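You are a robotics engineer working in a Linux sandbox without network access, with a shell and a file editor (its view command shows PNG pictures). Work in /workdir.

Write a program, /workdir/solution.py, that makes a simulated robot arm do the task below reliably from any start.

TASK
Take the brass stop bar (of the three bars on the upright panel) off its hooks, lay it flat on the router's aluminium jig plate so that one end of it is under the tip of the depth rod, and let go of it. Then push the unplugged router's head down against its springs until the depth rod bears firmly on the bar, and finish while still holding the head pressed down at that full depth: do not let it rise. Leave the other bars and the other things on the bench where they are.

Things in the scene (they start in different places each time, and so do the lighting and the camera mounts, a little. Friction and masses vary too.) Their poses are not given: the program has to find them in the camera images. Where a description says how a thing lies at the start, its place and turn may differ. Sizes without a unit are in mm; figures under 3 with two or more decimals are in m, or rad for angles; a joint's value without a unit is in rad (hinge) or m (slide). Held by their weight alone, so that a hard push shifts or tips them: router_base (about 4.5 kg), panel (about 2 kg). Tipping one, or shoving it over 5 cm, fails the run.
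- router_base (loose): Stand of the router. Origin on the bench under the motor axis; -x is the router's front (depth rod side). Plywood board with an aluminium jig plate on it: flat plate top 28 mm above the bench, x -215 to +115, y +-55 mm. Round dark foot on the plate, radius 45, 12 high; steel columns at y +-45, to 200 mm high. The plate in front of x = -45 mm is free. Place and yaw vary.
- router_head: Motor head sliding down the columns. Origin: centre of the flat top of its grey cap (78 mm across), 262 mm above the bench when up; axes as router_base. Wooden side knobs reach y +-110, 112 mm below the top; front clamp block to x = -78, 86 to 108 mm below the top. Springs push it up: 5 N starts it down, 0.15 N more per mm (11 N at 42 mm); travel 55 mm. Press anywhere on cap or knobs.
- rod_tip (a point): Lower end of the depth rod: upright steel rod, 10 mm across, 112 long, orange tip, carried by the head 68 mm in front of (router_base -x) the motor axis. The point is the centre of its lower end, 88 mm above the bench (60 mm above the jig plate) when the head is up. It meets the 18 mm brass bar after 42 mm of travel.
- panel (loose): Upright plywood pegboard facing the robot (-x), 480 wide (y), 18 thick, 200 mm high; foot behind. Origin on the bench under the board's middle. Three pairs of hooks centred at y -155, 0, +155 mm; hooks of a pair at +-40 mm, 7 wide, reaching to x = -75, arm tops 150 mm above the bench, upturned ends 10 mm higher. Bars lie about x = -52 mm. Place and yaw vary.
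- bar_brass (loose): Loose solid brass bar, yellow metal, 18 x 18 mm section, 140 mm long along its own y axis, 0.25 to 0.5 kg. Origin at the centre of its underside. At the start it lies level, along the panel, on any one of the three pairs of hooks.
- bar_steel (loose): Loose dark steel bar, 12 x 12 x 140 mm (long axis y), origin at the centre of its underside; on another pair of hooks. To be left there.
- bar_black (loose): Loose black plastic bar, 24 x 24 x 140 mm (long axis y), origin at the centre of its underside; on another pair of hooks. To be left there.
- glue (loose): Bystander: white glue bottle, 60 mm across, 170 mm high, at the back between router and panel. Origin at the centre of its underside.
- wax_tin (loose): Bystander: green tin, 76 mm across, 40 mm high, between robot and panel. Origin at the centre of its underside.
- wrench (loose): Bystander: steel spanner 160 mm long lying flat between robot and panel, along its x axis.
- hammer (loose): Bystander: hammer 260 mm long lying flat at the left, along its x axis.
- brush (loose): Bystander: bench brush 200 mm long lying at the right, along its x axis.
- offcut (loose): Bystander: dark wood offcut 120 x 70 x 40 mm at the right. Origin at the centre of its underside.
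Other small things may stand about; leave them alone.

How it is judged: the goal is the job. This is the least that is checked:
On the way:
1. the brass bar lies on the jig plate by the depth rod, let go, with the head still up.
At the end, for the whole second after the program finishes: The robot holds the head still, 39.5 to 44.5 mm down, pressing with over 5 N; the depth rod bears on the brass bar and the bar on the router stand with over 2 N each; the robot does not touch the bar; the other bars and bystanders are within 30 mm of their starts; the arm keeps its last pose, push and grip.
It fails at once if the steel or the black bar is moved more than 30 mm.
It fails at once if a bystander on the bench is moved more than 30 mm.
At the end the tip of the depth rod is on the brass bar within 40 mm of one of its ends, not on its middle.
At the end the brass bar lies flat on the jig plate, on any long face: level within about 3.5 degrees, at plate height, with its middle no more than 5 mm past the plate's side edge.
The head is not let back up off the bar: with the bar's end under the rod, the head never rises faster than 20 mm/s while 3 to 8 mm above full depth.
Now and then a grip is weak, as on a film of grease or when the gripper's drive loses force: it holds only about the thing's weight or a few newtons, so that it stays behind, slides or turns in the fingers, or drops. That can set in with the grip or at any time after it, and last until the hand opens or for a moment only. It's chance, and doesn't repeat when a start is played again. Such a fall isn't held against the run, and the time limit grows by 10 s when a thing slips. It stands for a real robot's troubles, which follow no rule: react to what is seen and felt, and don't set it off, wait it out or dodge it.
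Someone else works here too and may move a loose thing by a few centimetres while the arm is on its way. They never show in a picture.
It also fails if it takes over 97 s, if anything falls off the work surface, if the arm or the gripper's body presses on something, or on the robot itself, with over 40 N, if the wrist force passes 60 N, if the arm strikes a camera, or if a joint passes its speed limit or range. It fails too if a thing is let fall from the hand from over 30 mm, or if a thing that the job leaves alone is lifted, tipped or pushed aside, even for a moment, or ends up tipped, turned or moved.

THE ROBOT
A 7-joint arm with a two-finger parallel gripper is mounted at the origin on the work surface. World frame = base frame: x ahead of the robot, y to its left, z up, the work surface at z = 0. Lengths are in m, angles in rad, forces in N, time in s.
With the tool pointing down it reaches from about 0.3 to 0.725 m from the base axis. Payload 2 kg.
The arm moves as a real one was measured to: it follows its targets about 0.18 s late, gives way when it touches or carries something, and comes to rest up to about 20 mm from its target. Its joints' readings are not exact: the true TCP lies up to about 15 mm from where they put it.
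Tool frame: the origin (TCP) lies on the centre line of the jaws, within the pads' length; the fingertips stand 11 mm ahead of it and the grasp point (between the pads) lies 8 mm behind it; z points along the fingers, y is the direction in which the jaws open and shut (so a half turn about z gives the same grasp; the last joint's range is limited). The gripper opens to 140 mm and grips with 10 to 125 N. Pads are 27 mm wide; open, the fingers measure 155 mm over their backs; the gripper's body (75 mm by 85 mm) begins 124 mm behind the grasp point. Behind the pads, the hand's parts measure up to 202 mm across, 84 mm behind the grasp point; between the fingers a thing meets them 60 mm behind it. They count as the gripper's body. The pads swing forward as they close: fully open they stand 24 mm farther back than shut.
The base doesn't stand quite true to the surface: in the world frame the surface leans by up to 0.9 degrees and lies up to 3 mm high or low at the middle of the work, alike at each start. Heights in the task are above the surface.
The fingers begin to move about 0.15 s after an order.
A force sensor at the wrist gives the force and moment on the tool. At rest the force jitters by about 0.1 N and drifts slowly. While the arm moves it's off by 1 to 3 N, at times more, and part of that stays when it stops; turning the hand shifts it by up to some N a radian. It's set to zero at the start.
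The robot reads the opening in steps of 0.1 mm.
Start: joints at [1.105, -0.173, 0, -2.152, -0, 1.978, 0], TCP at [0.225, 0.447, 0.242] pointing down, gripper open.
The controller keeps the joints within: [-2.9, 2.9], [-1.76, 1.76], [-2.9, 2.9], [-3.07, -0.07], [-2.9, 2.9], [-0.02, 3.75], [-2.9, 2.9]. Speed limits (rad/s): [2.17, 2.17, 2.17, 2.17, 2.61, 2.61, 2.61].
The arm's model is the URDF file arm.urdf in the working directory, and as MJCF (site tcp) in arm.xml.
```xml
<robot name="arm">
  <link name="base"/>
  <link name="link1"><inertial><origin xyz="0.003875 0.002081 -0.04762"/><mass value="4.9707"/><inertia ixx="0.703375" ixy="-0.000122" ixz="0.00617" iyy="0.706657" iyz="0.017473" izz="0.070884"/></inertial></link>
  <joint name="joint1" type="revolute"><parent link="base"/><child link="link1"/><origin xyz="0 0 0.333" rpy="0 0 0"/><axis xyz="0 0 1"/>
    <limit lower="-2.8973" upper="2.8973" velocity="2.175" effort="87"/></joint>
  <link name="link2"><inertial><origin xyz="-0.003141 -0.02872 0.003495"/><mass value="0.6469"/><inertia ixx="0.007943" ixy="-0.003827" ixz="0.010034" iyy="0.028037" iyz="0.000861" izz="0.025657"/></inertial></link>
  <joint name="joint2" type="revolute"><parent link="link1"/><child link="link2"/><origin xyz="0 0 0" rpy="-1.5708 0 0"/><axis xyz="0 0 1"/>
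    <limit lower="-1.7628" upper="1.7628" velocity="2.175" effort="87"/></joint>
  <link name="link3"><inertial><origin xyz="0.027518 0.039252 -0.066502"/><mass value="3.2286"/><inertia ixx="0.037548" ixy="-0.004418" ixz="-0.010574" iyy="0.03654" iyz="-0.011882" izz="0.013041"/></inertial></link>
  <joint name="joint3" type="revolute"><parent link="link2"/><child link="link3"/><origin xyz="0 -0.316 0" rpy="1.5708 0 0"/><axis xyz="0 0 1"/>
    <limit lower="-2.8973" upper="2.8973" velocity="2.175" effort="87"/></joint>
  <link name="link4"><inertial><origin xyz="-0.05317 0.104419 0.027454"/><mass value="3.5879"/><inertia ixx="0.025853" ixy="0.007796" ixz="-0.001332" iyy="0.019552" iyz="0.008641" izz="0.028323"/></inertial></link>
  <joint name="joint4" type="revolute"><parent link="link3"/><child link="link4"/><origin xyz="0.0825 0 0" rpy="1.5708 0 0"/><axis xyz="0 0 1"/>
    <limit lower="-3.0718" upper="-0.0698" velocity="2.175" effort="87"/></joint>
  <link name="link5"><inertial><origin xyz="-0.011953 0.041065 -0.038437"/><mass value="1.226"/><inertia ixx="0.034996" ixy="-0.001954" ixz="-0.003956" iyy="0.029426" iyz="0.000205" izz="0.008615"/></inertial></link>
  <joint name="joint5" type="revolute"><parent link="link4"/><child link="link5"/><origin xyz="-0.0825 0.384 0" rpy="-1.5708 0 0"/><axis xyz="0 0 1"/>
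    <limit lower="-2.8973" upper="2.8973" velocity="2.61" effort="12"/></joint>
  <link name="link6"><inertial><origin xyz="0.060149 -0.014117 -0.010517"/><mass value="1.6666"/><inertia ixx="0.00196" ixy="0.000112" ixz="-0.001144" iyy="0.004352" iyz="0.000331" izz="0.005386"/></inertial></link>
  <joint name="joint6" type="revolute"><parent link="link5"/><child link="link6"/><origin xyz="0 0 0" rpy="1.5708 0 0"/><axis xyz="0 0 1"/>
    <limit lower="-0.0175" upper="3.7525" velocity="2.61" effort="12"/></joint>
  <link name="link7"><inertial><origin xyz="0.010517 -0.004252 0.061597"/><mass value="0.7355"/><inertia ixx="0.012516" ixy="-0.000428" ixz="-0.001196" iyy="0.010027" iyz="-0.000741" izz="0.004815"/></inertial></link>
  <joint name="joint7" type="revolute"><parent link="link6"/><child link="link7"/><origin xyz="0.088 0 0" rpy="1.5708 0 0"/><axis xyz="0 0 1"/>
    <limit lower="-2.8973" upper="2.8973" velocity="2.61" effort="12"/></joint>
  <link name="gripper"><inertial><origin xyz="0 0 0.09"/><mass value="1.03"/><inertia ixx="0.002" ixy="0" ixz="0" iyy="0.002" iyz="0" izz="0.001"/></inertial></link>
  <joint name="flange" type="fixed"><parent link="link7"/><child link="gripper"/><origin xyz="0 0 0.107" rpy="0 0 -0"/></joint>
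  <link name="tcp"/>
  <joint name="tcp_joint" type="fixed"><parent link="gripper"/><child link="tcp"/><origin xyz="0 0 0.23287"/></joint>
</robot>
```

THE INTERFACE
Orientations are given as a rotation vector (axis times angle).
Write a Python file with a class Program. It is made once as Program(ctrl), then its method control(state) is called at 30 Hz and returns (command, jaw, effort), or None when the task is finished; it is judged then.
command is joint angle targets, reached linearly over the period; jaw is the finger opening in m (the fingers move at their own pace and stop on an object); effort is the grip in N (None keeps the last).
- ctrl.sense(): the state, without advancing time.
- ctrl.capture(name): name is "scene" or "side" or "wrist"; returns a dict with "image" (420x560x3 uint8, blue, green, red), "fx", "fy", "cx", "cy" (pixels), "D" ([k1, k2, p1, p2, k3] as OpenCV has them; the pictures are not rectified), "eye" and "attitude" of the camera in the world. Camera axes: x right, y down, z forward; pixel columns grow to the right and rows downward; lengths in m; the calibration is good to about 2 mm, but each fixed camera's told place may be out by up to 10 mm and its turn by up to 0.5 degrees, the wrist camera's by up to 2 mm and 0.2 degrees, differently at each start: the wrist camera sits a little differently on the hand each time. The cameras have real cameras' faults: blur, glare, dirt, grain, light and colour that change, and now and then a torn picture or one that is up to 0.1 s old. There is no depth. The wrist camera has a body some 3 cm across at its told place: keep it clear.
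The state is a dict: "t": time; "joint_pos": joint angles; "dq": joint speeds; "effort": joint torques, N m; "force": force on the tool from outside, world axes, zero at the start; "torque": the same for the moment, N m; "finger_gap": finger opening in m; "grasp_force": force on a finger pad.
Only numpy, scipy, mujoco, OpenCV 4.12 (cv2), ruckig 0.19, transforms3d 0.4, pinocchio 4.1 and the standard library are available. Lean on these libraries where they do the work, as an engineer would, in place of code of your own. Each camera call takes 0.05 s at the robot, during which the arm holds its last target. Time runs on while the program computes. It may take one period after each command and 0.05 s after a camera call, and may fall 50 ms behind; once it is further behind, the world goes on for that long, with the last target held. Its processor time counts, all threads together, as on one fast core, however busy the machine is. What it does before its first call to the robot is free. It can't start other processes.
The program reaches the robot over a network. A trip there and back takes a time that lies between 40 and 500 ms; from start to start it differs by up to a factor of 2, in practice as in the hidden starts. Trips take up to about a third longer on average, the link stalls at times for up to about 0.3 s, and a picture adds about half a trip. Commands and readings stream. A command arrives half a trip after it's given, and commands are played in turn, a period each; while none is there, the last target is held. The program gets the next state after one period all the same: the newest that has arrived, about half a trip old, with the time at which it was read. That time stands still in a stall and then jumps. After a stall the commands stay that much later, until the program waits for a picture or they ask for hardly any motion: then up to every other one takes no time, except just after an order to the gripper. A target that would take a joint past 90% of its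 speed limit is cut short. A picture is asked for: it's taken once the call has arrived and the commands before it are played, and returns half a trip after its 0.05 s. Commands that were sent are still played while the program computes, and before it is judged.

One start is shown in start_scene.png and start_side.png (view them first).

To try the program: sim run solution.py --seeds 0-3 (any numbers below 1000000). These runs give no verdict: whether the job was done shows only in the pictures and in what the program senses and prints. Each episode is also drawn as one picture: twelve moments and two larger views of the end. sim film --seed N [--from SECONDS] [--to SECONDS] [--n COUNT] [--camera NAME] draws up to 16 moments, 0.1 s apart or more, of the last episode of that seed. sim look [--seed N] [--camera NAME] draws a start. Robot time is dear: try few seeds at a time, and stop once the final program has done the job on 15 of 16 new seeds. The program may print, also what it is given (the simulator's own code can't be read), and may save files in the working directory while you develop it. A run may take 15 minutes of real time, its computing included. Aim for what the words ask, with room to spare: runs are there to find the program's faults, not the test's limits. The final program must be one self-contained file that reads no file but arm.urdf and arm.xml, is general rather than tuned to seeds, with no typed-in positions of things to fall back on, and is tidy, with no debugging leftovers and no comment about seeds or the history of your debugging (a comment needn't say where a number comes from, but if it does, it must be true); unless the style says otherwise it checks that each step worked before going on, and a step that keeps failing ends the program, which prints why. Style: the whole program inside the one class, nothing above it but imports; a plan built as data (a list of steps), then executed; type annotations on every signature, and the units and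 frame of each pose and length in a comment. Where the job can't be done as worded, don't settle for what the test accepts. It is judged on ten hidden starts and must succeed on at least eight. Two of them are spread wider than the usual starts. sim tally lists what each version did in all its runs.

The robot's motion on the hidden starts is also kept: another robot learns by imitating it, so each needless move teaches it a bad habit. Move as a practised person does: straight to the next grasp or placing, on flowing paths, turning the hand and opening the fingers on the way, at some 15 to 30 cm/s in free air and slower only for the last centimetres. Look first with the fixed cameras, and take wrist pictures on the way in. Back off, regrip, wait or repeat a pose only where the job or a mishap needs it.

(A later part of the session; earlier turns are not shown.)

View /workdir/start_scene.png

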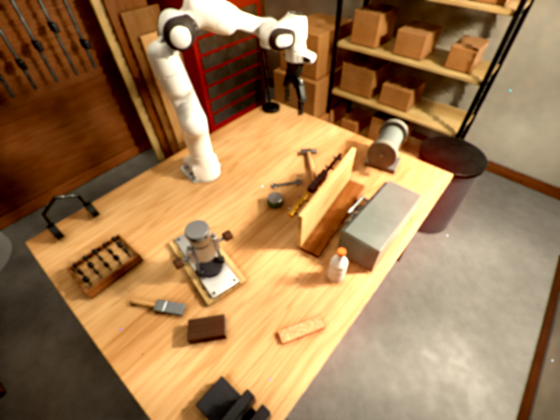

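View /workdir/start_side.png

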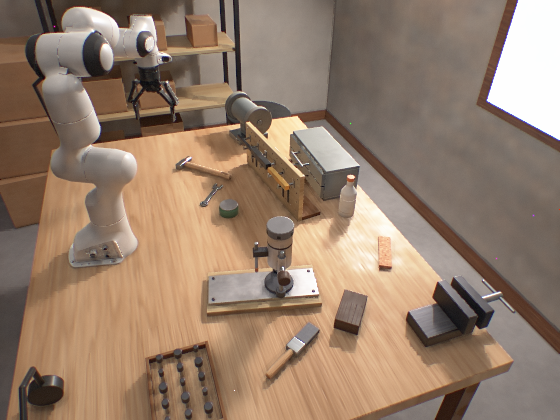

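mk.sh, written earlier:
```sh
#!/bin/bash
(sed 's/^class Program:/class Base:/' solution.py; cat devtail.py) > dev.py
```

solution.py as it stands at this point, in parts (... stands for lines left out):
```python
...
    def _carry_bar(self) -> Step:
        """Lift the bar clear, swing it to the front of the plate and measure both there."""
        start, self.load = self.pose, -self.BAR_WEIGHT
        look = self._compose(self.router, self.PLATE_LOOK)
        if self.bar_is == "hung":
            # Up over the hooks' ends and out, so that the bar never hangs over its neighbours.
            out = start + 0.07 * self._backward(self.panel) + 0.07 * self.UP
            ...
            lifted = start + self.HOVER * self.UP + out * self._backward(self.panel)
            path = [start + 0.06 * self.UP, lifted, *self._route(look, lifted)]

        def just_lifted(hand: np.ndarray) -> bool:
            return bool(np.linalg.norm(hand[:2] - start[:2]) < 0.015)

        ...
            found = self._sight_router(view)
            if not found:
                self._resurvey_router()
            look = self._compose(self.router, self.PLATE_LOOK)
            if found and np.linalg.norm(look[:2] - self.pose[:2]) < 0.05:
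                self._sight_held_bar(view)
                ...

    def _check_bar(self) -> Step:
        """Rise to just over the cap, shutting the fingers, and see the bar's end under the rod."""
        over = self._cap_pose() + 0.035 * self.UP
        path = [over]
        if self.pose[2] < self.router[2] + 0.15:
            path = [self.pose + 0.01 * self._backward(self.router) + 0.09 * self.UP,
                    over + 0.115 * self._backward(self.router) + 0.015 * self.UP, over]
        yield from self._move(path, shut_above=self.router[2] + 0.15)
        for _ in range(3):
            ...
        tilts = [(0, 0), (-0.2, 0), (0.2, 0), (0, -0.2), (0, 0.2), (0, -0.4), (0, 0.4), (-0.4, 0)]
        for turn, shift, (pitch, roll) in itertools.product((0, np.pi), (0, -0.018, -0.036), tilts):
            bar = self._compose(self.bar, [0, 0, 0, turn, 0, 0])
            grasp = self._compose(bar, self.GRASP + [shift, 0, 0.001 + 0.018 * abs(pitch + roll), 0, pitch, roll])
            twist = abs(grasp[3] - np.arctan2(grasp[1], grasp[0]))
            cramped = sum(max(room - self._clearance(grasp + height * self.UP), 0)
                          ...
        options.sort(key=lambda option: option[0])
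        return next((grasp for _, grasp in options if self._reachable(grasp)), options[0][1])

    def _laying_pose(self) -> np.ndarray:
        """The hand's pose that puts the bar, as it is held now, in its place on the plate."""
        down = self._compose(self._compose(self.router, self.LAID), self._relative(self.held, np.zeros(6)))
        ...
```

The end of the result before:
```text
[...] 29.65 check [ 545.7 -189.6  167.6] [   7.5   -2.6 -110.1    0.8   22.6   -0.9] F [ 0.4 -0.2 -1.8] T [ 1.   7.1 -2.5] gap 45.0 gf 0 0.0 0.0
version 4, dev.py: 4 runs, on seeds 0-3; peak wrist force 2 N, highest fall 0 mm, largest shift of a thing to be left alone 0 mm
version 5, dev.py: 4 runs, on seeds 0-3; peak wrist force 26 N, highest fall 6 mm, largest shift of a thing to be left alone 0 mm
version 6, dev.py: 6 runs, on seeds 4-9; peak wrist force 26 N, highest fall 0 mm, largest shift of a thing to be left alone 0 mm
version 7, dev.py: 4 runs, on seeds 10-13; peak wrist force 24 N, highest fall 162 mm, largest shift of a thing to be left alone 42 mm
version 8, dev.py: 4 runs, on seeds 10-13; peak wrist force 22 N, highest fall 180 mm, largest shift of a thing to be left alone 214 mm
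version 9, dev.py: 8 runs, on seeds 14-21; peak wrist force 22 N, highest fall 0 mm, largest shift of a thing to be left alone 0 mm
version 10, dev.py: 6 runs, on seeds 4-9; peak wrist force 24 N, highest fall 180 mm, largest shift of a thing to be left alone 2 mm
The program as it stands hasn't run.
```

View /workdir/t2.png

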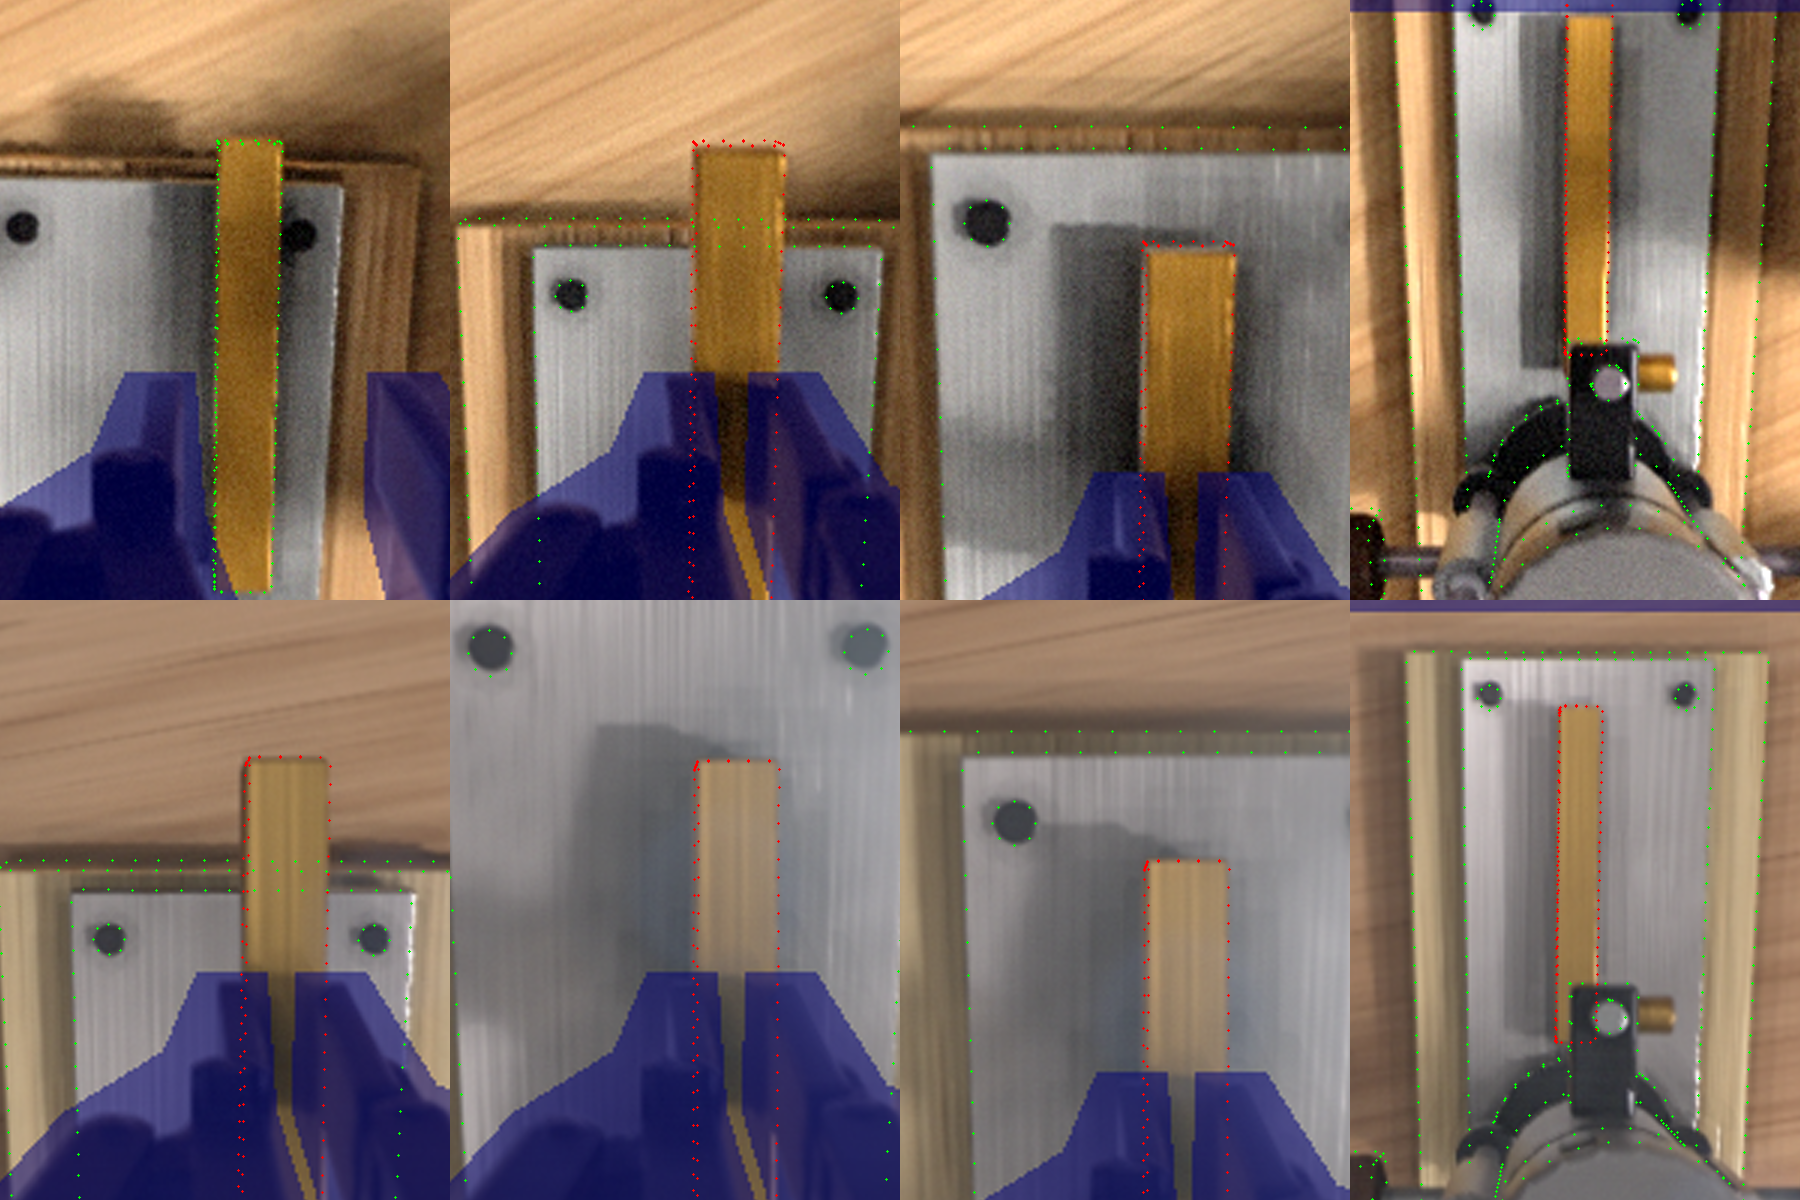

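```bash
cd /workdir; python -c "
import cv2,numpy as np
ims=[cv2.imread(f'pics/film_39_{i}.png') for i in (10,11,12,13)]
cv2.imwrite('t.png',np.vstack([np.hstack([cv2.resize(im[0:225,0:300],None,fx=2,fy=2),cv2.resize(im[225:450,0:300],None,fx=2,fy=2),cv2.resize(im[450:675,900:1200],None,fx=2,fy=2)]) for im in ims]))"
```

View /workdir/t.png

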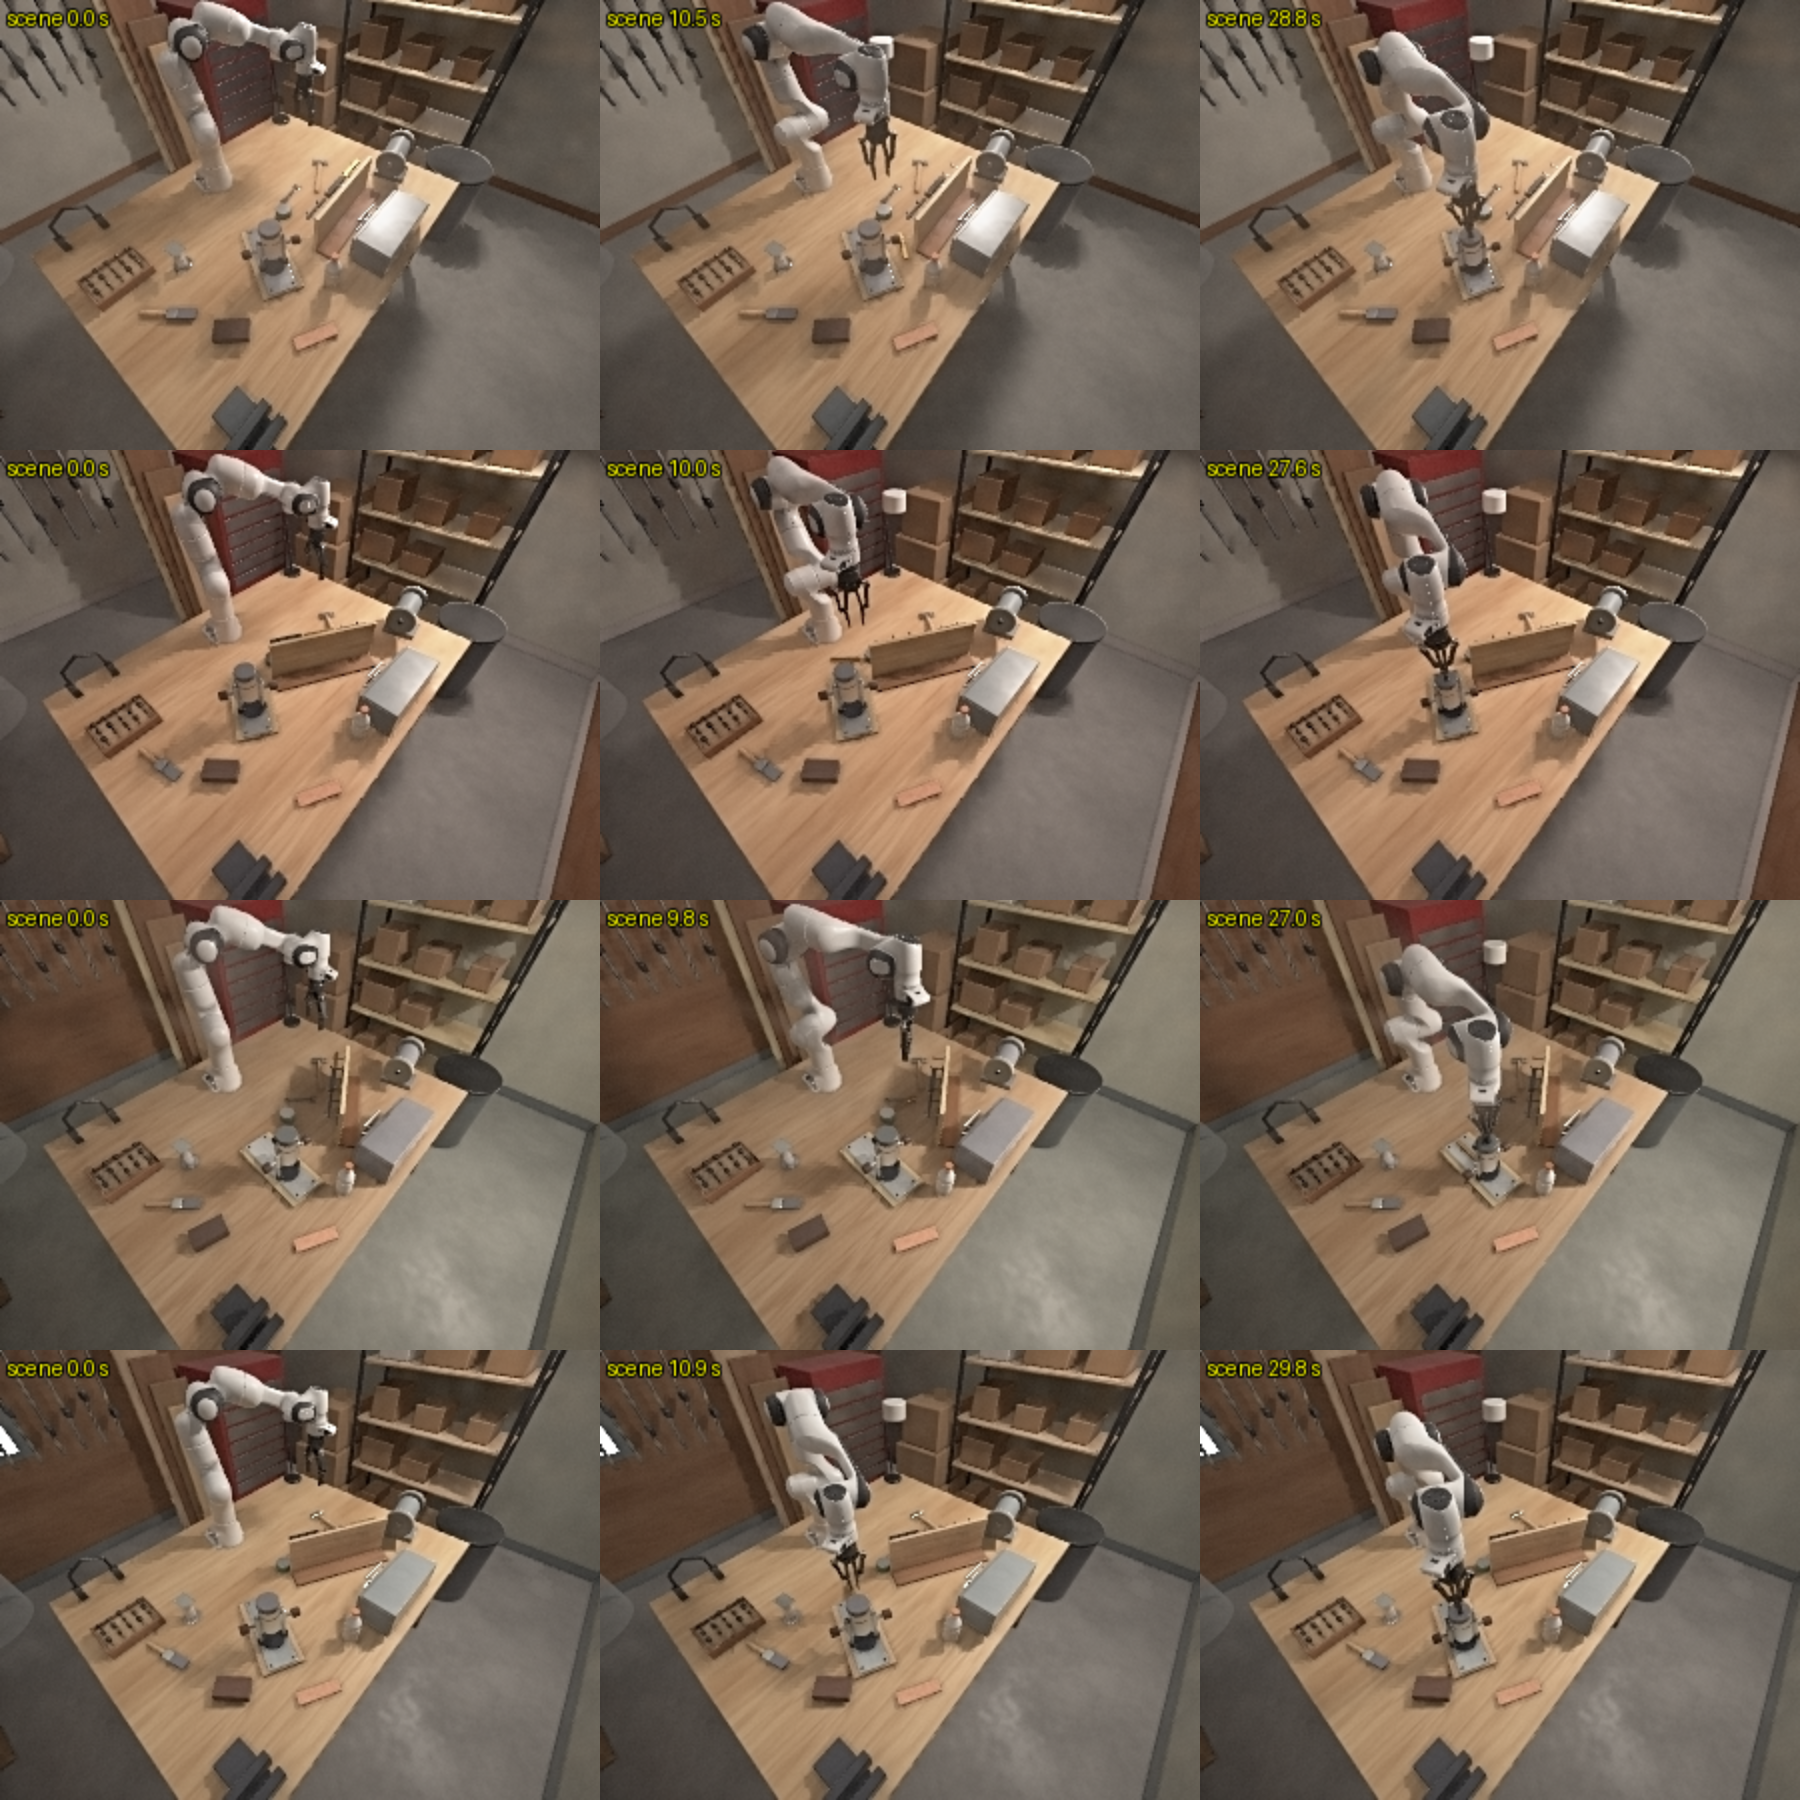

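```bash
cd /workdir; python - <<'E'
exec(open('ed.py').read())
between("        look = self._compose(self.router, self.PLATE_LOOK)\n        if self.bar_is","        def just_lifted","        path = self._carry_path()\n\n")
rep("    def _laying_pose",'''    def _carry_path(self) -> list[np.ndarray]:
        """Waypoints of the hand from where it has gripped the bar to where it looks at the plate."""
        look = self._compose(self.router, self.PLATE_LOOK)

        def clear_of_hooks(pose: np.ndarray, distance: float) -> np.ndarray:
            """The pose, drawn out if need be to `distance` m in front of the panel."""
            return pose + max(self._relative(self.panel, pose)[0] + distance, 0) * self._backward(self.panel)

        if self.bar_is == "hung":
            # Up over the hooks' ends, out, and along the front of the row to its end, so that
            # the bar cannot fall on the other bars.
            out, above = clear_of_hooks(self.pose + 0.07 * self.UP, 0.13), look + 0.09 * self.UP
            first, last = (self._relative(self.panel, pose)[1] for pose in (out, above))  # m, panel y
            row_end = out + np.clip((first + 0.23) / (first - last), 0.2, 0.8) * (above - out)
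            return [self.pose + 0.05 * self.UP, out, clear_of_hooks(row_end, 0.15), above, look]
        lifted = self.pose + self.HOVER * self.UP
        x, y = self._relative(self.panel, self.pose)[:2]  # m, panel frame
        if x < 0 and abs(y) < 0.3:
            lifted = clear_of_hooks(lifted, 0.16)
        return [self.pose + 0.06 * self.UP, lifted, *self._route(look, lifted)]

    def _laying_pose''')
rep("        over = self._cap_pose() + 0.035 * self.UP\n","""        cap, back = self._cap_pose(), self._backward(self.router)
        over = cap + 0.035 * self.UP - 0.3 * cap[4] * back  # a leaning hand sees the bar from further back
""")
rep('''[self.pose + 0.01 * self._backward(self.router) + 0.09 * self.UP,
                    over + 0.115 * self._backward(self.router) + 0.015 * self.UP, over]''','''[self.pose + 0.01 * back + 0.09 * self.UP, cap + 0.115 * back + 0.05 * self.UP, over]''')
rep("0.001 + 0.018 *","0.002 + 0.018 *")
save()
E
echo "{'1760':('carry the bar',48,'open'),'1543':('carry the bar',66,'open')}" > inject.txt; ./mk.sh; (sim run dev.py --seeds 11-11;sim run dev.py --seeds 13-13; sim run dev.py --seeds 5-5) | grep -v -e drawn -e survey -e 'q 0.[0-4]' -e moved.*sup; sim tally | tail -2; rm inject.txt; sed -n 1,420p solution.py
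```

```text
seed 11: ran (27.66 s, 2.08 s of it while the program computed)
  peaks (forces smoothed over 0.04 s; joint_speed as a share of its limit): {'wrist_N': 22.65, 'joint_speed': 0.47}
  printed:
         bar rel [ -52.4   -2.7  159.  1579.2   -0.2    0.1] q 0.83 col 0.20
      [0.0-3.7] find the bar err [ 1.1 -0.8  0.6 -0.5] F [-0.2 -0.1 -0.2] gap 45.0 gf 0
      [3.7-6.2] grip the bar err [ 0.9  1.7  1.6 -1. ] F [-2.4  0.1  6.7] gap 15.2 gf 44
    INJECT at [ 0.276 -0.001  0.228 -0.077  0.    -0.001]
      [6.2-8.7] carry the bar err [ 0.4  6.6 67.7 49.7] F [-0.3 -1.7  2.3] gap 0.0 gf 0
    8.7 s, carry the bar: the bar slipped out of the fingers
         bar rel [-111.  -315.3    9.3  925.4    1.8    2.9] q 0.71 col 0.23
         bar rel [-121.1 -325.5    9.3  981.3    1.6    3. ] q 0.55 col 0.16
         bar rel [-112.8 -315.     9.3  923.3    1.8    3.2] q 0.92 col 0.21
      [8.7-13.5] find the bar err [ 1.2  0.6  1.5 -1.4] F [-0.3  0.2  0.1] gap 45.0 gf 0
      [13.5-15.8] grip the bar err [2.9 0.5 2.9 1.4] F [-1.4 -2.2  0.9] gap 13.9 gf 61
         bar rel [   6.8    1.1  -14.3    3.1 -190.4   -0. ] q 0.73 col 0.17 held [   7.     0.   -14.4   -0.  -191.8    0. ]
      [15.8-18.1] carry the bar err [ 0.2 -0.4  3.2  3.5] F [-0.3  0.4 -3.3] gap 13.9 gf 61
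         bar rel [-119.3    0.9   49.3    0.6 -203.4   -1.2] q 0.87 col 0.24
      [18.1-20.8] lay the bar err [ 2.9 -1.3 11.4  1.6] F [-1.   0.8  7.2] gap 15.0 gf 49
         bar rel [-120.4    0.4   37.     3.2   -0.     0.2] q 1.00 col 0.40
      [20.8-23.5] check the bar err [ 5.9 -3.9 -1.   0. ] F [-0.3  0.7  0.3] gap 0.0 gf 0
    Done: holding the head 40 mm down with 22 N.
      [23.5-26.1] press the head err [ 0.5 -1.6  2.1  0.5] F [-0.8  0.3 22.7] gap 0.0 gf 11
    key 1760_12448
1 run
seed 13: ran (31.77 s, 2.02 s of it while the program computed)
  peaks (forces smoothed over 0.04 s; joint_speed as a share of its limit): {'wrist_N': 21.96, 'joint_speed': 0.76}; upsets: ['router_base was moved 32 mm at 21.3 s']
  printed:
         bar rel [ -52.6  152.7  159.  1561.     0.2    0.2] q 0.76 col 0.17
      [0.0-3.8] find the bar err [1.7 0.8 0.  0.3] F [ 0.   0.2 -0.1] gap 45.0 gf 0
      [3.8-6.2] grip the bar err [2.1 2.5 0.4 4.9] F [-0.3  0.9 -0.1] gap 14.3 gf 62
    INJECT at [ 0.317  0.063  0.228  0.004 -0.    -0.   ]
      [6.2-9.4] carry the bar err [-41.4  81.   14.6 145.3] F [0.6 1.3 0.5] gap 0.0 gf 0
    9.4 s, carry the bar: the bar slipped out of the fingers
         bar rel [-135.3 -447.5    9.2  902.5    0.7    0.2] q 0.93 col 0.23
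         bar rel [-150.7 -467.     9.2  901.     0.6    0.2] q 0.57 col 0.15
         bar rel [-118.7 -426.5    9.2  904.6    0.6    0.2] q 0.61 col 0.14
         bar rel [-134.1 -447.6    9.2  898.8    0.8    0.3] q 0.76 col 0.18
      [9.4-15.5] find the bar err [-0.3  0.3  1.   1.5] F [ 1.  -0.2 -0.1] gap 45.0 gf 0
      [15.5-17.9] grip the bar err [1.1 0.1 2.6 0.4] F [ 0.3 -0.6  2.7] gap 13.8 gf 61
         bar rel [   3.4    3.4  -20.4    3.6 -400.8    0.1] q 0.66 col 0.27 held [   0.1   -0.   -20.4   -0.  -400.4    0. ]
      [17.9-22.2] carry the bar err [ 1.6 -1.2 -1.2 -3.7] F [ 0.8  0.5 -4. ] gap 13.8 gf 60
         bar rel [-113.1    0.1   55.     1.6 -421.7    2.7] q 0.75 col 0.33
      [22.2-25.0] lay the bar err [ 5.  -3.2 15.7 -1.9] F [-0.6  1.   5.2] gap 16.3 gf 28
         bar rel [-116.8   -3.2   37.     5.1   -0.     0.2] q 1.00 col 0.40
      [25.0-27.6] check the bar err [ 3.1 -0.6 -0.2  0.6] F [ 0.6 -0.1  0.2] gap 0.0 gf 0
    Done: holding the head 43 mm down with 22 N.
      [27.6-30.3] press the head err [ 2.1 -0.6 -0.5  0.8] F [ 0.8  0.3 21.9] gap 0.0 gf 11
    key 1543_12359
1 run
seed 5: ran (19.47 s, 1.32 s of it while the program computed)
  peaks (forces smoothed over 0.04 s; joint_speed as a share of its limit): {'wrist_N': 21.34, 'joint_speed': 0.42}
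  printed:
         bar rel [ -52.5    5.7  159.  1569.5   -0.1    0.3] q 0.92 col 0.39
      [0.0-4.3] find the bar err [ 0.4 -0.4 -0.5 -1.9] F [-0.1  0.1  0.1] gap 45.0 gf 0
      [4.3-6.6] grip the bar err [ 0.8  0.1  0.6 -0.1] F [ 0.9  0.3 -1.6] gap 14.4 gf 62
         bar rel [ 4.1  0.4 -7.5 -2.5 -1.   0.1] q 0.92 col 0.48 held [ 7.   0.  -7.6  0.   1.8 -0. ]
      [6.6-9.9] carry the bar err [ 1.8 -2.5 -3.5 -2.1] F [ 0.9 -0.2 -3.7] gap 14.4 gf 62
         bar rel [-124.     1.7   39.6    2.4   -3.4    2.1] q 0.80 col 0.61
      [9.9-12.7] lay the bar err [ 2.6  0.6  2.6 -0.4] F [-0.3  0.   1.2] gap 14.4 gf 62
         bar rel [-123.7    1.8   37.    -4.    -0.     0.2] q 1.00 col 0.65
      [12.7-15.3] check the bar err [ 3.4 -0.2 -1.  -0.5] F [ 0.1 -0.4  0.3] gap 0.0 gf 0
    Done: holding the head 45 mm down with 21 N.
      [15.3-18.0] press the head err [-3.9  2.5 -2.9  1. ] F [-0.8 -0.1 21.3] gap 0.0 gf 11
    key 1482_12323
1 run
version 11, dev.py: 3 runs, on seeds 5,11,13; peak wrist force 23 N, highest fall 123 mm, largest shift of a thing to be left alone 6 mm
The program as it stands hasn't run.
import itertools
from collections.abc import Callable, Generator, Sequence
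from types import SimpleNamespace
from typing import Any

import cv2
import mujoco
import numpy as np
import ruckig
from numpy.typing import ArrayLike
from scipy.optimize import least_squares
from scipy.spatial.transform import Rotation


class Program:
    """Lay the brass bar under the router's depth rod, then press the head down onto it.

    Lengths are in m, angles in rad and forces in N unless a comment says otherwise.
    A pose is [x, y, z, yaw, pitch, roll], in the world frame unless a comment names another.
    Panel and router frames are those of the task (panel, router_base).
    Bar frame: origin at the bar's centre, x along it, z up.
    Hand frame: origin at the TCP, z back up the fingers, y along the jaws' travel,
    x away from the wrist camera.
    """

    # A step yields once per control period and returns what went wrong, or None.
    Step = Generator[None, None, str | None]

    PERIOD = 1 / 30  # s

    # Shapes, in mm in the thing's own frame: kind, x, y and z extents, then the weights that
    # the top edges and the other edges have when the shape is matched to a picture.
    PLYWOOD = ("box", -220, 120, -80, 80, 0, 20, 0.7, 0.3)
    CLAMP = ("box", -78, -35, -11, 11, 154, 176, 0.7, 0.7)
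    MOTOR = ("cylinder", -37, 37, -37, 37, 110, 236, 0.0, 0.4)
    ROUTER = [
        PLYWOOD, CLAMP, MOTOR,
        ("box", -215, 115, -55, 55, 20, 28, 1.0, 0.0),  # jig plate
        ("box", -16, 16, 80, 110, 134, 166, 0.3, 0.3),  # knobs
        ("box", -16, 16, -110, -80, 134, 166, 0.3, 0.3),
        ("cylinder", -45, 45, -45, 45, 28, 40, 0.7, 0.7),  # foot
        ("cylinder", -39, 39, -39, 39, 236, 262, 1.5, 1.0),  # cap
        ("cylinder", -73, -63, -5, 5, 88, 200, 0.7, 0.7),  # depth rod
    ]
    FITTINGS = [  # of the router; too small to search the bench for
        *[("cylinder", -6, 6, y - 6, y + 6, 40, 200, 0.0, 0.0) for y in (-45, 45)],  # columns
        *[("cylinder", -204, -194, y - 5, y + 5, 28, 30, 2.0, 0.0) for y in (-43, 43)],  # screws
    ]
    BOARD = [
        ("box", -9, 9, -240, 240, 0, 200, 1.0, 0.5),  # pegboard
        ("box", 9, 90, -240, 240, 0, 12, 0.7, 0.3),  # its foot
    ]
    HOOKS = [("box", *x, y - 3.5, y + 3.5, 143, 150, 2.5, 0.0)  # the parts beside the bar
             for x in ((-76, -62), (-42, -12)) for y in (-195, -115, -40, 40, 115, 195)]
    HUNG_BARS = [("box", -61, -43, y - 70, y + 70, 150, 168, 0.6, 0.3) for y in (-155, 0, 155)]
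    BAR = [
        ("box", -70, 70, -9, 9, -9, 9, 1.0, 0.8),
        *[("box", x - 0.1, x + 0.1, -9, 9, -9, 9, 1.0, 0.5) for x in (-70, 70)],  # stress its ends
    ]
    HAND = [
        ("box", -63, 77, -9, 9, -16, 2, 0.0, 0.0),  # the bar, while it is carried
        ("box", -14, 14, -24, 24, -11, 50, 0.0, 0.0),  # pads, a little open
        ("box", -18, 18, -66, 66, 55, 132, 0.0, 0.0),  # linkage
        ("box", -38, 38, -43, 43, 132, 233, 0.0, 0.0),  # gripper body
        ("box", -100, -40, -45, 45, 195, 235, 0.0, 0.0),  # camera
        ("cylinder", -65, 65, -65, 65, 233, 400, 0.0, 0.0),  # wrist
    ]

    # Poses (m, rad) of a bar on each pair of hooks, panel frame.
    SLOTS = [np.array([-0.052, y, 0.159, np.pi / 2, 0, 0]) for y in (-0.155, 0.0, 0.155)]
    # Pose of the hand in the bar frame; set back to keep the gripper's body off the clamp block.
    GRASP = np.array([-0.007, 0, 0.007, 0, 0, 0])
    # Router frame (m, rad): the laid bar, the hand while it looks at the plate, the rod's tip
    # at full depth, and the hand with shut fingertips on the raised cap.
    LAID = np.array([-0.127, 0, 0.037, 0, 0, 0])
    PLATE_LOOK = np.array([-0.19, 0, 0.135, 0, 0, 0])
    ROD = np.array([-0.068, 0, 0.046, 0, 0, 0])
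    ON_CAP = np.array([0, 0, 0.274, 0, 0, 0])
    UP = np.array([0, 0, 1.0, 0, 0, 0])  # 1 m along z, for adding to a pose
    # Doubt (m, rad) in a rough pose of the panel or router, and of a bar resting on something.
    STANDING = [0.02, 0.02, 0.002, 0.1, 0.004, 0.004]
    RESTING = [0.02, 0.02, 0.0003, 0.2, 0.003, 0.002]
    HOVER = 0.085  # m above the grasp, where the last picture of the bar is taken
    CLEAR_HEIGHT = 0.31  # m, world z of a TCP that passes over everything on the bench
    DEPTH = 0.042  # m of head travel until the rod meets the bar
    OPENING = 0.045  # m between the pads; fits between the bar and the pegboard
    NARROW = 0.032  # m between the pads, for a bar that may lie close to other things
    GRIP = 60.0  # N
    BAR_WEIGHT = 3.7  # N, mid-range
    PRESS = 22.0  # N on the cap, of which the springs take about 11

    # The arm's give and stiction, fitted to its joint readings: joint stiffness (N m/rad),
    # stiffness at the flange (N/m, N m/rad), joint friction and standing torque error (N m).
    JOINT_STIFFNESS = np.diag([40.0, 30, 50, 25, 35, 25, 10])
    FLANGE_STIFFNESS = np.diag([400.0, 400, 400, 15, 15, 15])
    FRICTION = np.array([0.55, 0.35, 0.0, 0.75, 0.64, 0.76, 0.44])
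    TORQUE_BIAS = np.array([0.2, -1.5, 0.5, 1.2, 0.0, 0.18, 0.07])
    # True less read joint angles (rad), fitted so that wrist and fixed pictures agree.
    JOINT_ZEROS = np.array([-0.002, 0.0033, 0.0039, -0.0041, 0.0097, -0.0164, -0.0379])
    TOOL_AXES = np.diag([1.0, -1.0, -1.0])  # tool frame in the hand frame

    def __init__(self, ctrl: Any) -> None:
        cv2.setNumThreads(1)
        self.ctrl = ctrl
        self.arm = mujoco.MjModel.from_xml_path("arm.xml")
        self.arm_data = mujoco.MjData(self.arm)
        router, panel = self.ROUTER + self.FITTINGS, self.BOARD + self.HUNG_BARS
        self.shapes = {  # the number is the spacing of the edge samples, m
            "router sketch": self._shape(self.ROUTER, 0.03),
            "router": self._shape(router, 0.008),
            "panel sketch": self._shape(panel, 0.04),
            "panel": self._shape(panel + self.HOOKS, 0.01),
            "bare panel": self._shape(self.BOARD + self.HOOKS, 0.006),
            "bar sketch": self._shape(self.BAR, 0.012),
            "bar": self._shape(self.BAR, 0.004),
        }
        bodies = "".join(f"<body><freejoint/>{self._geoms(parts)}</body>"
                         for parts in (self.HAND, panel + self.HOOKS, router))
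        self.scene = mujoco.MjModel.from_xml_string(
            f'<mujoco><default><geom margin="0.04"/></default><worldbody>{bodies}</worldbody></mujoco>')
        self.scene.geom_contype[len(self.HAND):] = 0
        self.scene_data = mujoco.MjData(self.scene)

        # Poses found in the pictures (world), and the bar's pose in the hand frame.
        self.router = self.panel = self.bar = self.held = np.zeros(6)
        self.halted_at = np.zeros(6)  # the hand's pose when a move was last broken off
        self.bar_is = "hung"  # or "lying", or "lost" somewhere near self.bar
        self.blocked: list[np.ndarray] = []  # hand poses at which the fingers met something
        self.brassiness = np.zeros(3)  # colour evidence for each pair of hooks

        self.state = ctrl.sense()
        self.joints = np.array(self.state["joint_pos"])  # rad, where the arm is meant to be
        self.pose = self._hand_pose(self.joints)  # the same, as a pose of the hand
        self.heading = np.zeros(7)  # -1 to 1: the way each joint last moved
        self.load = 0.0  # N expected on the hand, world z
        self.jaw = self.state["finger_gap"]  # m

        # Each step: name, action, the step to go back to if it fails, failures allowed.
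        plan = [
            ("survey", self._survey, "survey", 3),
            ("find the bar", self._find_bar, "find the bar", 5),
            ("grip the bar", self._grip_bar, "find the bar", 4),
            ("carry the bar", self._carry_bar, "find the bar", 4),
            ("lay the bar", self._lay_bar, "check the bar", 3),
            ("check the bar", self._check_bar, "find the bar", 3),
            ("press the head", self._press_head, "check the bar", 2),
        ]
        self.script = self._execute(plan)

    def control(self, state: dict[str, Any]) -> tuple[np.ndarray, float, float] | None:
        self.state = state
        try:
            next(self.script)
        except StopIteration:
            return None
        command = self.joints + self._tracking_offset()
        return np.clip(command, *self.arm.jnt_range.T), self.jaw, self.GRIP

    def _execute(self, plan: list[tuple[str, Callable[[], Step], str, int]]) -> Step:
        names = [step[0] for step in plan]
        failures = dict.fromkeys(names, 0)
        index = 0
        while index < len(plan):
            name, action, fallback, allowed = plan[index]
            fault = yield from action()
            if fault is None:
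                index += 1
                continue
            failures[name] += 1
            print(f"{self.state['t']:.1f} s, {name}: {fault}")
            if failures[name] > allowed:
                print(f"Giving up: '{name}' failed {failures[name]} times.")
                return fault
            index = names.index(fallback)
        return None

    # ------------------------------------------------------------------ steps

    def _survey(self) -> Step:
        """Find router and panel with the fixed cameras, and judge which bar is the brass one."""
        views = [self._view(name) for name in ("side", "scene")]
        routers, router_match = self._find_on_bench("router", views)
        panels, panel_match = self._find_on_bench("panel", views)
        if min(router_match, panel_match) < 0.12:
            yield from self._hold(0.2)
            return "the fixed cameras do not show both the router and the panel"
        self.router, self.panel = routers.mean(0), panels.mean(0)
        # In doubt the middle bar is tried first, since the others can be seen from above it.
        self.brassiness = 0.3 * (self._slot_colours(views[0], panels[0]) + [0, 0.05, 0])
        self.bar = self._compose(self.panel, self.SLOTS[self.brassiness.argmax()])
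        return None

    def _find_bar(self) -> Step:
        """Bring the open hand over the bar and measure the bar with the wrist camera."""
        self.jaw, self.load = self.OPENING, 0.0
        if self.bar_is == "lost" and (fault := (yield from self._search_for_bar())):
            return fault
        for _ in range(4):
            hover = self._grasp_pose() + self.HOVER * self.UP
            yield from self._move(self._route(hover))
            view = yield from self._look()
            if self.bar_is == "hung":
                if not self._sight_panel(view):
                    yield from self._survey()
                    continue
                self.brassiness += self._slot_colours(view, self.panel)
                self.bar = self._compose(self.panel, self.SLOTS[self.brassiness.argmax()])
                if np.linalg.norm(self.bar[:2] - hover[:2]) > 0.09:
                    continue
            if not self._sight_bar(view):
                if np.linalg.norm(self.bar[:2] - hover[:2]) > 0.02:
                    continue
                break
            if np.linalg.norm(self._grasp_pose()[:2] - hover[:2]) < 0.04:
                return None
        self.bar_is = "lost"
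        return "the brass bar is not where it was expected"

    def _search_for_bar(self) -> Step:
        """Look down for a fallen bar: where it was lost, then before the panel and the router."""
        spots = [self.bar, self.panel + 0.14 * self._backward(self.panel),
                 self.router + 0.2 * self._backward(self.router)]
        for spot in spots:
            # With the TCP a little beyond the spot, the camera sees it clear of the fingers.
            over = np.r_[spot[:2], self.CLEAR_HEIGHT, self.pose[3], 0, 0]
            yield from self._move(self._route(over - 0.03 * self._backward(over)))
            if self._spot_bar((yield from self._look()), spot):
                return None
        return "the fallen bar is nowhere to be seen"

    def _grip_bar(self) -> Step:
        """Come down around the bar and close on it."""
        grasp = self._grasp_pose()
        rest = self.state["force"][2]
        opening = self.jaw = self.OPENING if self.bar_is == "hung" else self.NARROW

        def unhindered() -> bool:
            return self.state["force"][2] - rest < 7

        arrived = yield from self._move([grasp + 0.055 * self.UP, grasp], unhindered, creep=0.015)
        yield from self._settle()
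        if not (arrived and unhindered()):
            self.blocked.append(grasp)
            yield from self._move([grasp + self.HOVER * self.UP])
            return "the fingers met something on the way down"
        for _ in range(3):
            self.jaw = 0.0
            yield from self._until(lambda: self.state["finger_gap"] < 0.021, 1.5)
            yield from self._until(self._firm, 0.5)
            if self._firm():
                self.held = self._relative(self._hand_pose(), self.bar) * [1, 0, 1, 0, 1, 0]
                return None
            too_weak = self._holding()
            self.jaw = opening
            yield from self._until(lambda: self.state["finger_gap"] > opening - 0.003, 1.5)
            if not too_weak:
                break
        yield from self._move([grasp + self.HOVER * self.UP])
        return "the fingers did not get a firm hold of the bar"

    def _carry_bar(self) -> Step:
        """Lift the bar clear, swing it to the front of the plate and measure both there."""
        start, self.load = self.pose, -self.BAR_WEIGHT
        path = self._carry_path()

        def just_lifted(hand: np.ndarray) -> bool:
            return bool(np.linalg.norm(hand[:2] - start[:2]) < 0.015)

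        def secure() -> bool:
            return self._firm() or (self._holding() and not just_lifted(self._hand_pose()))

        for _ in range(4):
            arrived = yield from self._move(path, secure)
            if not arrived and self._holding():
                yield from self._put_back(start)
                return "the grip went weak as the bar was lifted"
            if arrived:
                view = yield from self._look()
            if not self._holding():
                hand = self.halted_at if not arrived else view.hand
                if not just_lifted(hand):
                    self.bar, self.bar_is = hand, "lost"
                return "the bar slipped out of the fingers"
            found = self._sight_router(view)
            if not found:
                self._resurvey_router()
            look = self._compose(self.router, self.PLATE_LOOK)
            if found and np.linalg.norm(look[:2] - self.pose[:2]) < 0.05:
                self._sight_held_bar(view)
                return None
            path = [look]
        yield from self._move(self._route(start + self.HOVER * self.UP), self._holding)
        yield from self._put_back(start)
        return "the wrist camera does not show the router"

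    def _put_back(self, grasp: np.ndarray) -> Step:
        """Lower the bar onto where it was taken from, and let go."""
        rise = np.clip(self.pose[2] - grasp[2], 0, 0.06)
        yield from self._move([grasp + rise * self.UP, grasp], self._holding, creep=0.01)
        self.jaw, self.load = self.OPENING, 0.0
        yield from self._hold(0.35)

    def _lay_bar(self) -> Step:
        """Bring the bar's end in under the rod, set it down, see that it lies right and let go."""
        hanging = self.state["force"][2]
        down = self._laying_pose()
        # The way in passes below the rod's tip and stays above the foot.
        back = self._backward(self.router)
        path = [down + 0.03 * (back + self.UP), down + 0.002 * back + 0.014 * self.UP, down]
        for _ in range(4):
            self.load = -self.BAR_WEIGHT
            if not (yield from self._move(path, self._holding, creep=0.015)):
                break
            yield from self._shift(0.0, 0.0, 0.2)
            view = yield from self._look(0.2)
            if not (self._holding() and self._sight_router(view)):
                break
            self._sight_held_bar(view)
            self.bar = self._compose(view.hand, self.held)
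            end = self._relative(self.router, self._compose(self.bar, [0.057, 0, 0, 0, 0, 0]))  # router frame
            if np.all(np.abs(end[:2] - self.ROD[:2]) < [0.007, 0.005]):
                break
            down = self._laying_pose() + (self.pose - view.hand) * [1, 1, 0, 1, 0, 0]
            path = [self.pose + 0.02 * self.UP, down + 0.02 * self.UP, down]
        for _ in range(3):
            if self.state["force"][2] - hanging > 1.5 or not self._holding():
                break
            yield from self._shift(-0.005, 0.0, 0.2)
            yield from self._settle()
        slipped = not self._holding()
        self.bar, self.bar_is = self._compose(self.router, self.LAID), "lying"
        self.jaw, self.load = self.OPENING, 0.0
        yield from self._hold(0.35)
        return "the bar slipped out of the fingers" if slipped else None

    def _check_bar(self) -> Step:
        """Rise to just over the cap, shutting the fingers, and see the bar's end under the rod."""
        cap, back = self._cap_pose(), self._backward(self.router)
        over = cap + 0.035 * self.UP - 0.3 * cap[4] * back  # a leaning hand sees the bar from further back
        path = [over]
        if self.pose[2] < self.router[2] + 0.15:
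            path = [self.pose + 0.01 * back + 0.09 * self.UP, cap + 0.115 * back + 0.05 * self.UP, over]
        yield from self._move(path, shut_above=self.router[2] + 0.15)
        for _ in range(3):
            view = yield from self._look()
            laid = self._relative(self.router, self.bar)
            if self._sight_router(view):
                self.bar = self._compose(self.router, laid)
                if self._sight_bar(self._without(view, self.router, [self.CLAMP, self.MOTOR])):
                    break
        else:
            self.bar_is = "lost"
            return "the bar is not to be seen on the plate"
        rod = self._relative(self.bar, self._compose(self.router, self.ROD))  # bar frame
        if not (0.034 < abs(rod[0]) < 0.067 and abs(rod[1]) < 0.008):
            return f"the rod is not over the bar's end: {np.round(rod[:2] * 1e3)} mm from its middle"
        axis = self._relative(self.bar, self.router)  # bar frame
        if np.linalg.norm(np.maximum(np.abs(axis[:2]) - [0.07, 0.009], 0)) < 0.042:
            return "the bar's end rests on the router's foot"
        return None

    def _press_head(self) -> Step:
        """Push the cap down until the rod bears on the bar, and stay there."""
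        touch = self._cap_pose()
        rest = self.state["force"][2]

        def brace_for_springs() -> bool:
            self.load = float(np.interp(touch[2] - self.pose[2], [-0.004, 0.002, self.DEPTH], [0, 5, 11.3]))
            return True

        yield from self._move([touch + 0.01 * self.UP, touch - self.DEPTH * self.UP],
                              brace_for_springs, creep=self.DEPTH + 0.005)
        yield from self._shift(0.0, self.PRESS, 0.5)
        yield from self._settle()
        for _ in range(4):
            lacking = self.PRESS - (self.state["force"][2] - rest)
            if lacking < 4:
                break
            yield from self._shift(0.0, self.load + min(lacking, 7), 0.4)
            yield from self._settle()
        push = self.state["force"][2] - rest
        depth = touch[2] - self._hand_pose()[2]
        if push > self.PRESS - 5 and abs(depth - self.DEPTH) < 0.007:
            print(f"Done: holding the head {depth * 1e3:.0f} mm down with {push:.0f} N.")
            return None
        yield from self._shift(0.0, 11.0, 0.5)
        yield from self._shift(0.012, 9.0, 2.5)  # eases the head off gently
        yield from self._shift(self.DEPTH, 0.0, 1.0)
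        return f"the head stopped {depth * 1e3:.0f} mm down under {push:.0f} N"

    def _holding(self) -> bool:
        return 0.009 < self.state["finger_gap"] < 0.028

    def _firm(self) -> bool:
        return self._holding() and self.state["grasp_force"] > 0.45 * self.GRIP

    # --------------------------------------------------------------- planning

    def _grasp_pose(self) -> np.ndarray:
        """The hand's pose for taking the bar: the usual grasp if there is room for it."""
        if self.bar_is == "hung":
            # Panel frame, m: the pads must pass between the two hooks.
            along = self._relative(self.panel, self.bar)[1]
            off_centre = along - min((slot[1] for slot in self.SLOTS), key=lambda y: abs(y - along))
            shift = np.clip(off_centre, -0.012, 0.012) - off_centre
            return self._compose(self.bar, self.GRASP + [shift, 0, 0, 0, 0, 0])
        options = []
        tilts = [(0, 0), (-0.2, 0), (0.2, 0), (0, -0.2), (0, 0.2), (0, -0.4), (0, 0.4), (-0.4, 0)]
        for turn, shift, (pitch, roll) in itertools.product((0, np.pi), (0, -0.018, -0.036), tilts):
            bar = self._compose(self.bar, [0, 0, 0, turn, 0, 0])
            grasp = self._compose(bar, self.GRASP + [shift, 0, 0.002 + 0.018 * abs(pitch + roll), 0, pitch, roll])
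            twist = abs(grasp[3] - np.arctan2(grasp[1], grasp[0]))
            cramped = sum(max(room - self._clearance(grasp + height * self.UP), 0)
                          for height, room in ((0.003, 0.004), (0.04, 0.015), (self.HOVER, 0.015)))
            tried = sum(np.linalg.norm(grasp[:2] - other[:2]) < 0.012 for other in self.blocked)
            options.append((300 * cramped + 30 * abs(shift) + 3 * abs(pitch) + 5 * abs(roll)
                            + 0.15 * twist + 10 * (twist > 2.6) + 3 * tried, grasp))
        options.sort(key=lambda option: option[0])
        return next((grasp for _, grasp in options if self._reachable(grasp)), options[0][1])
```

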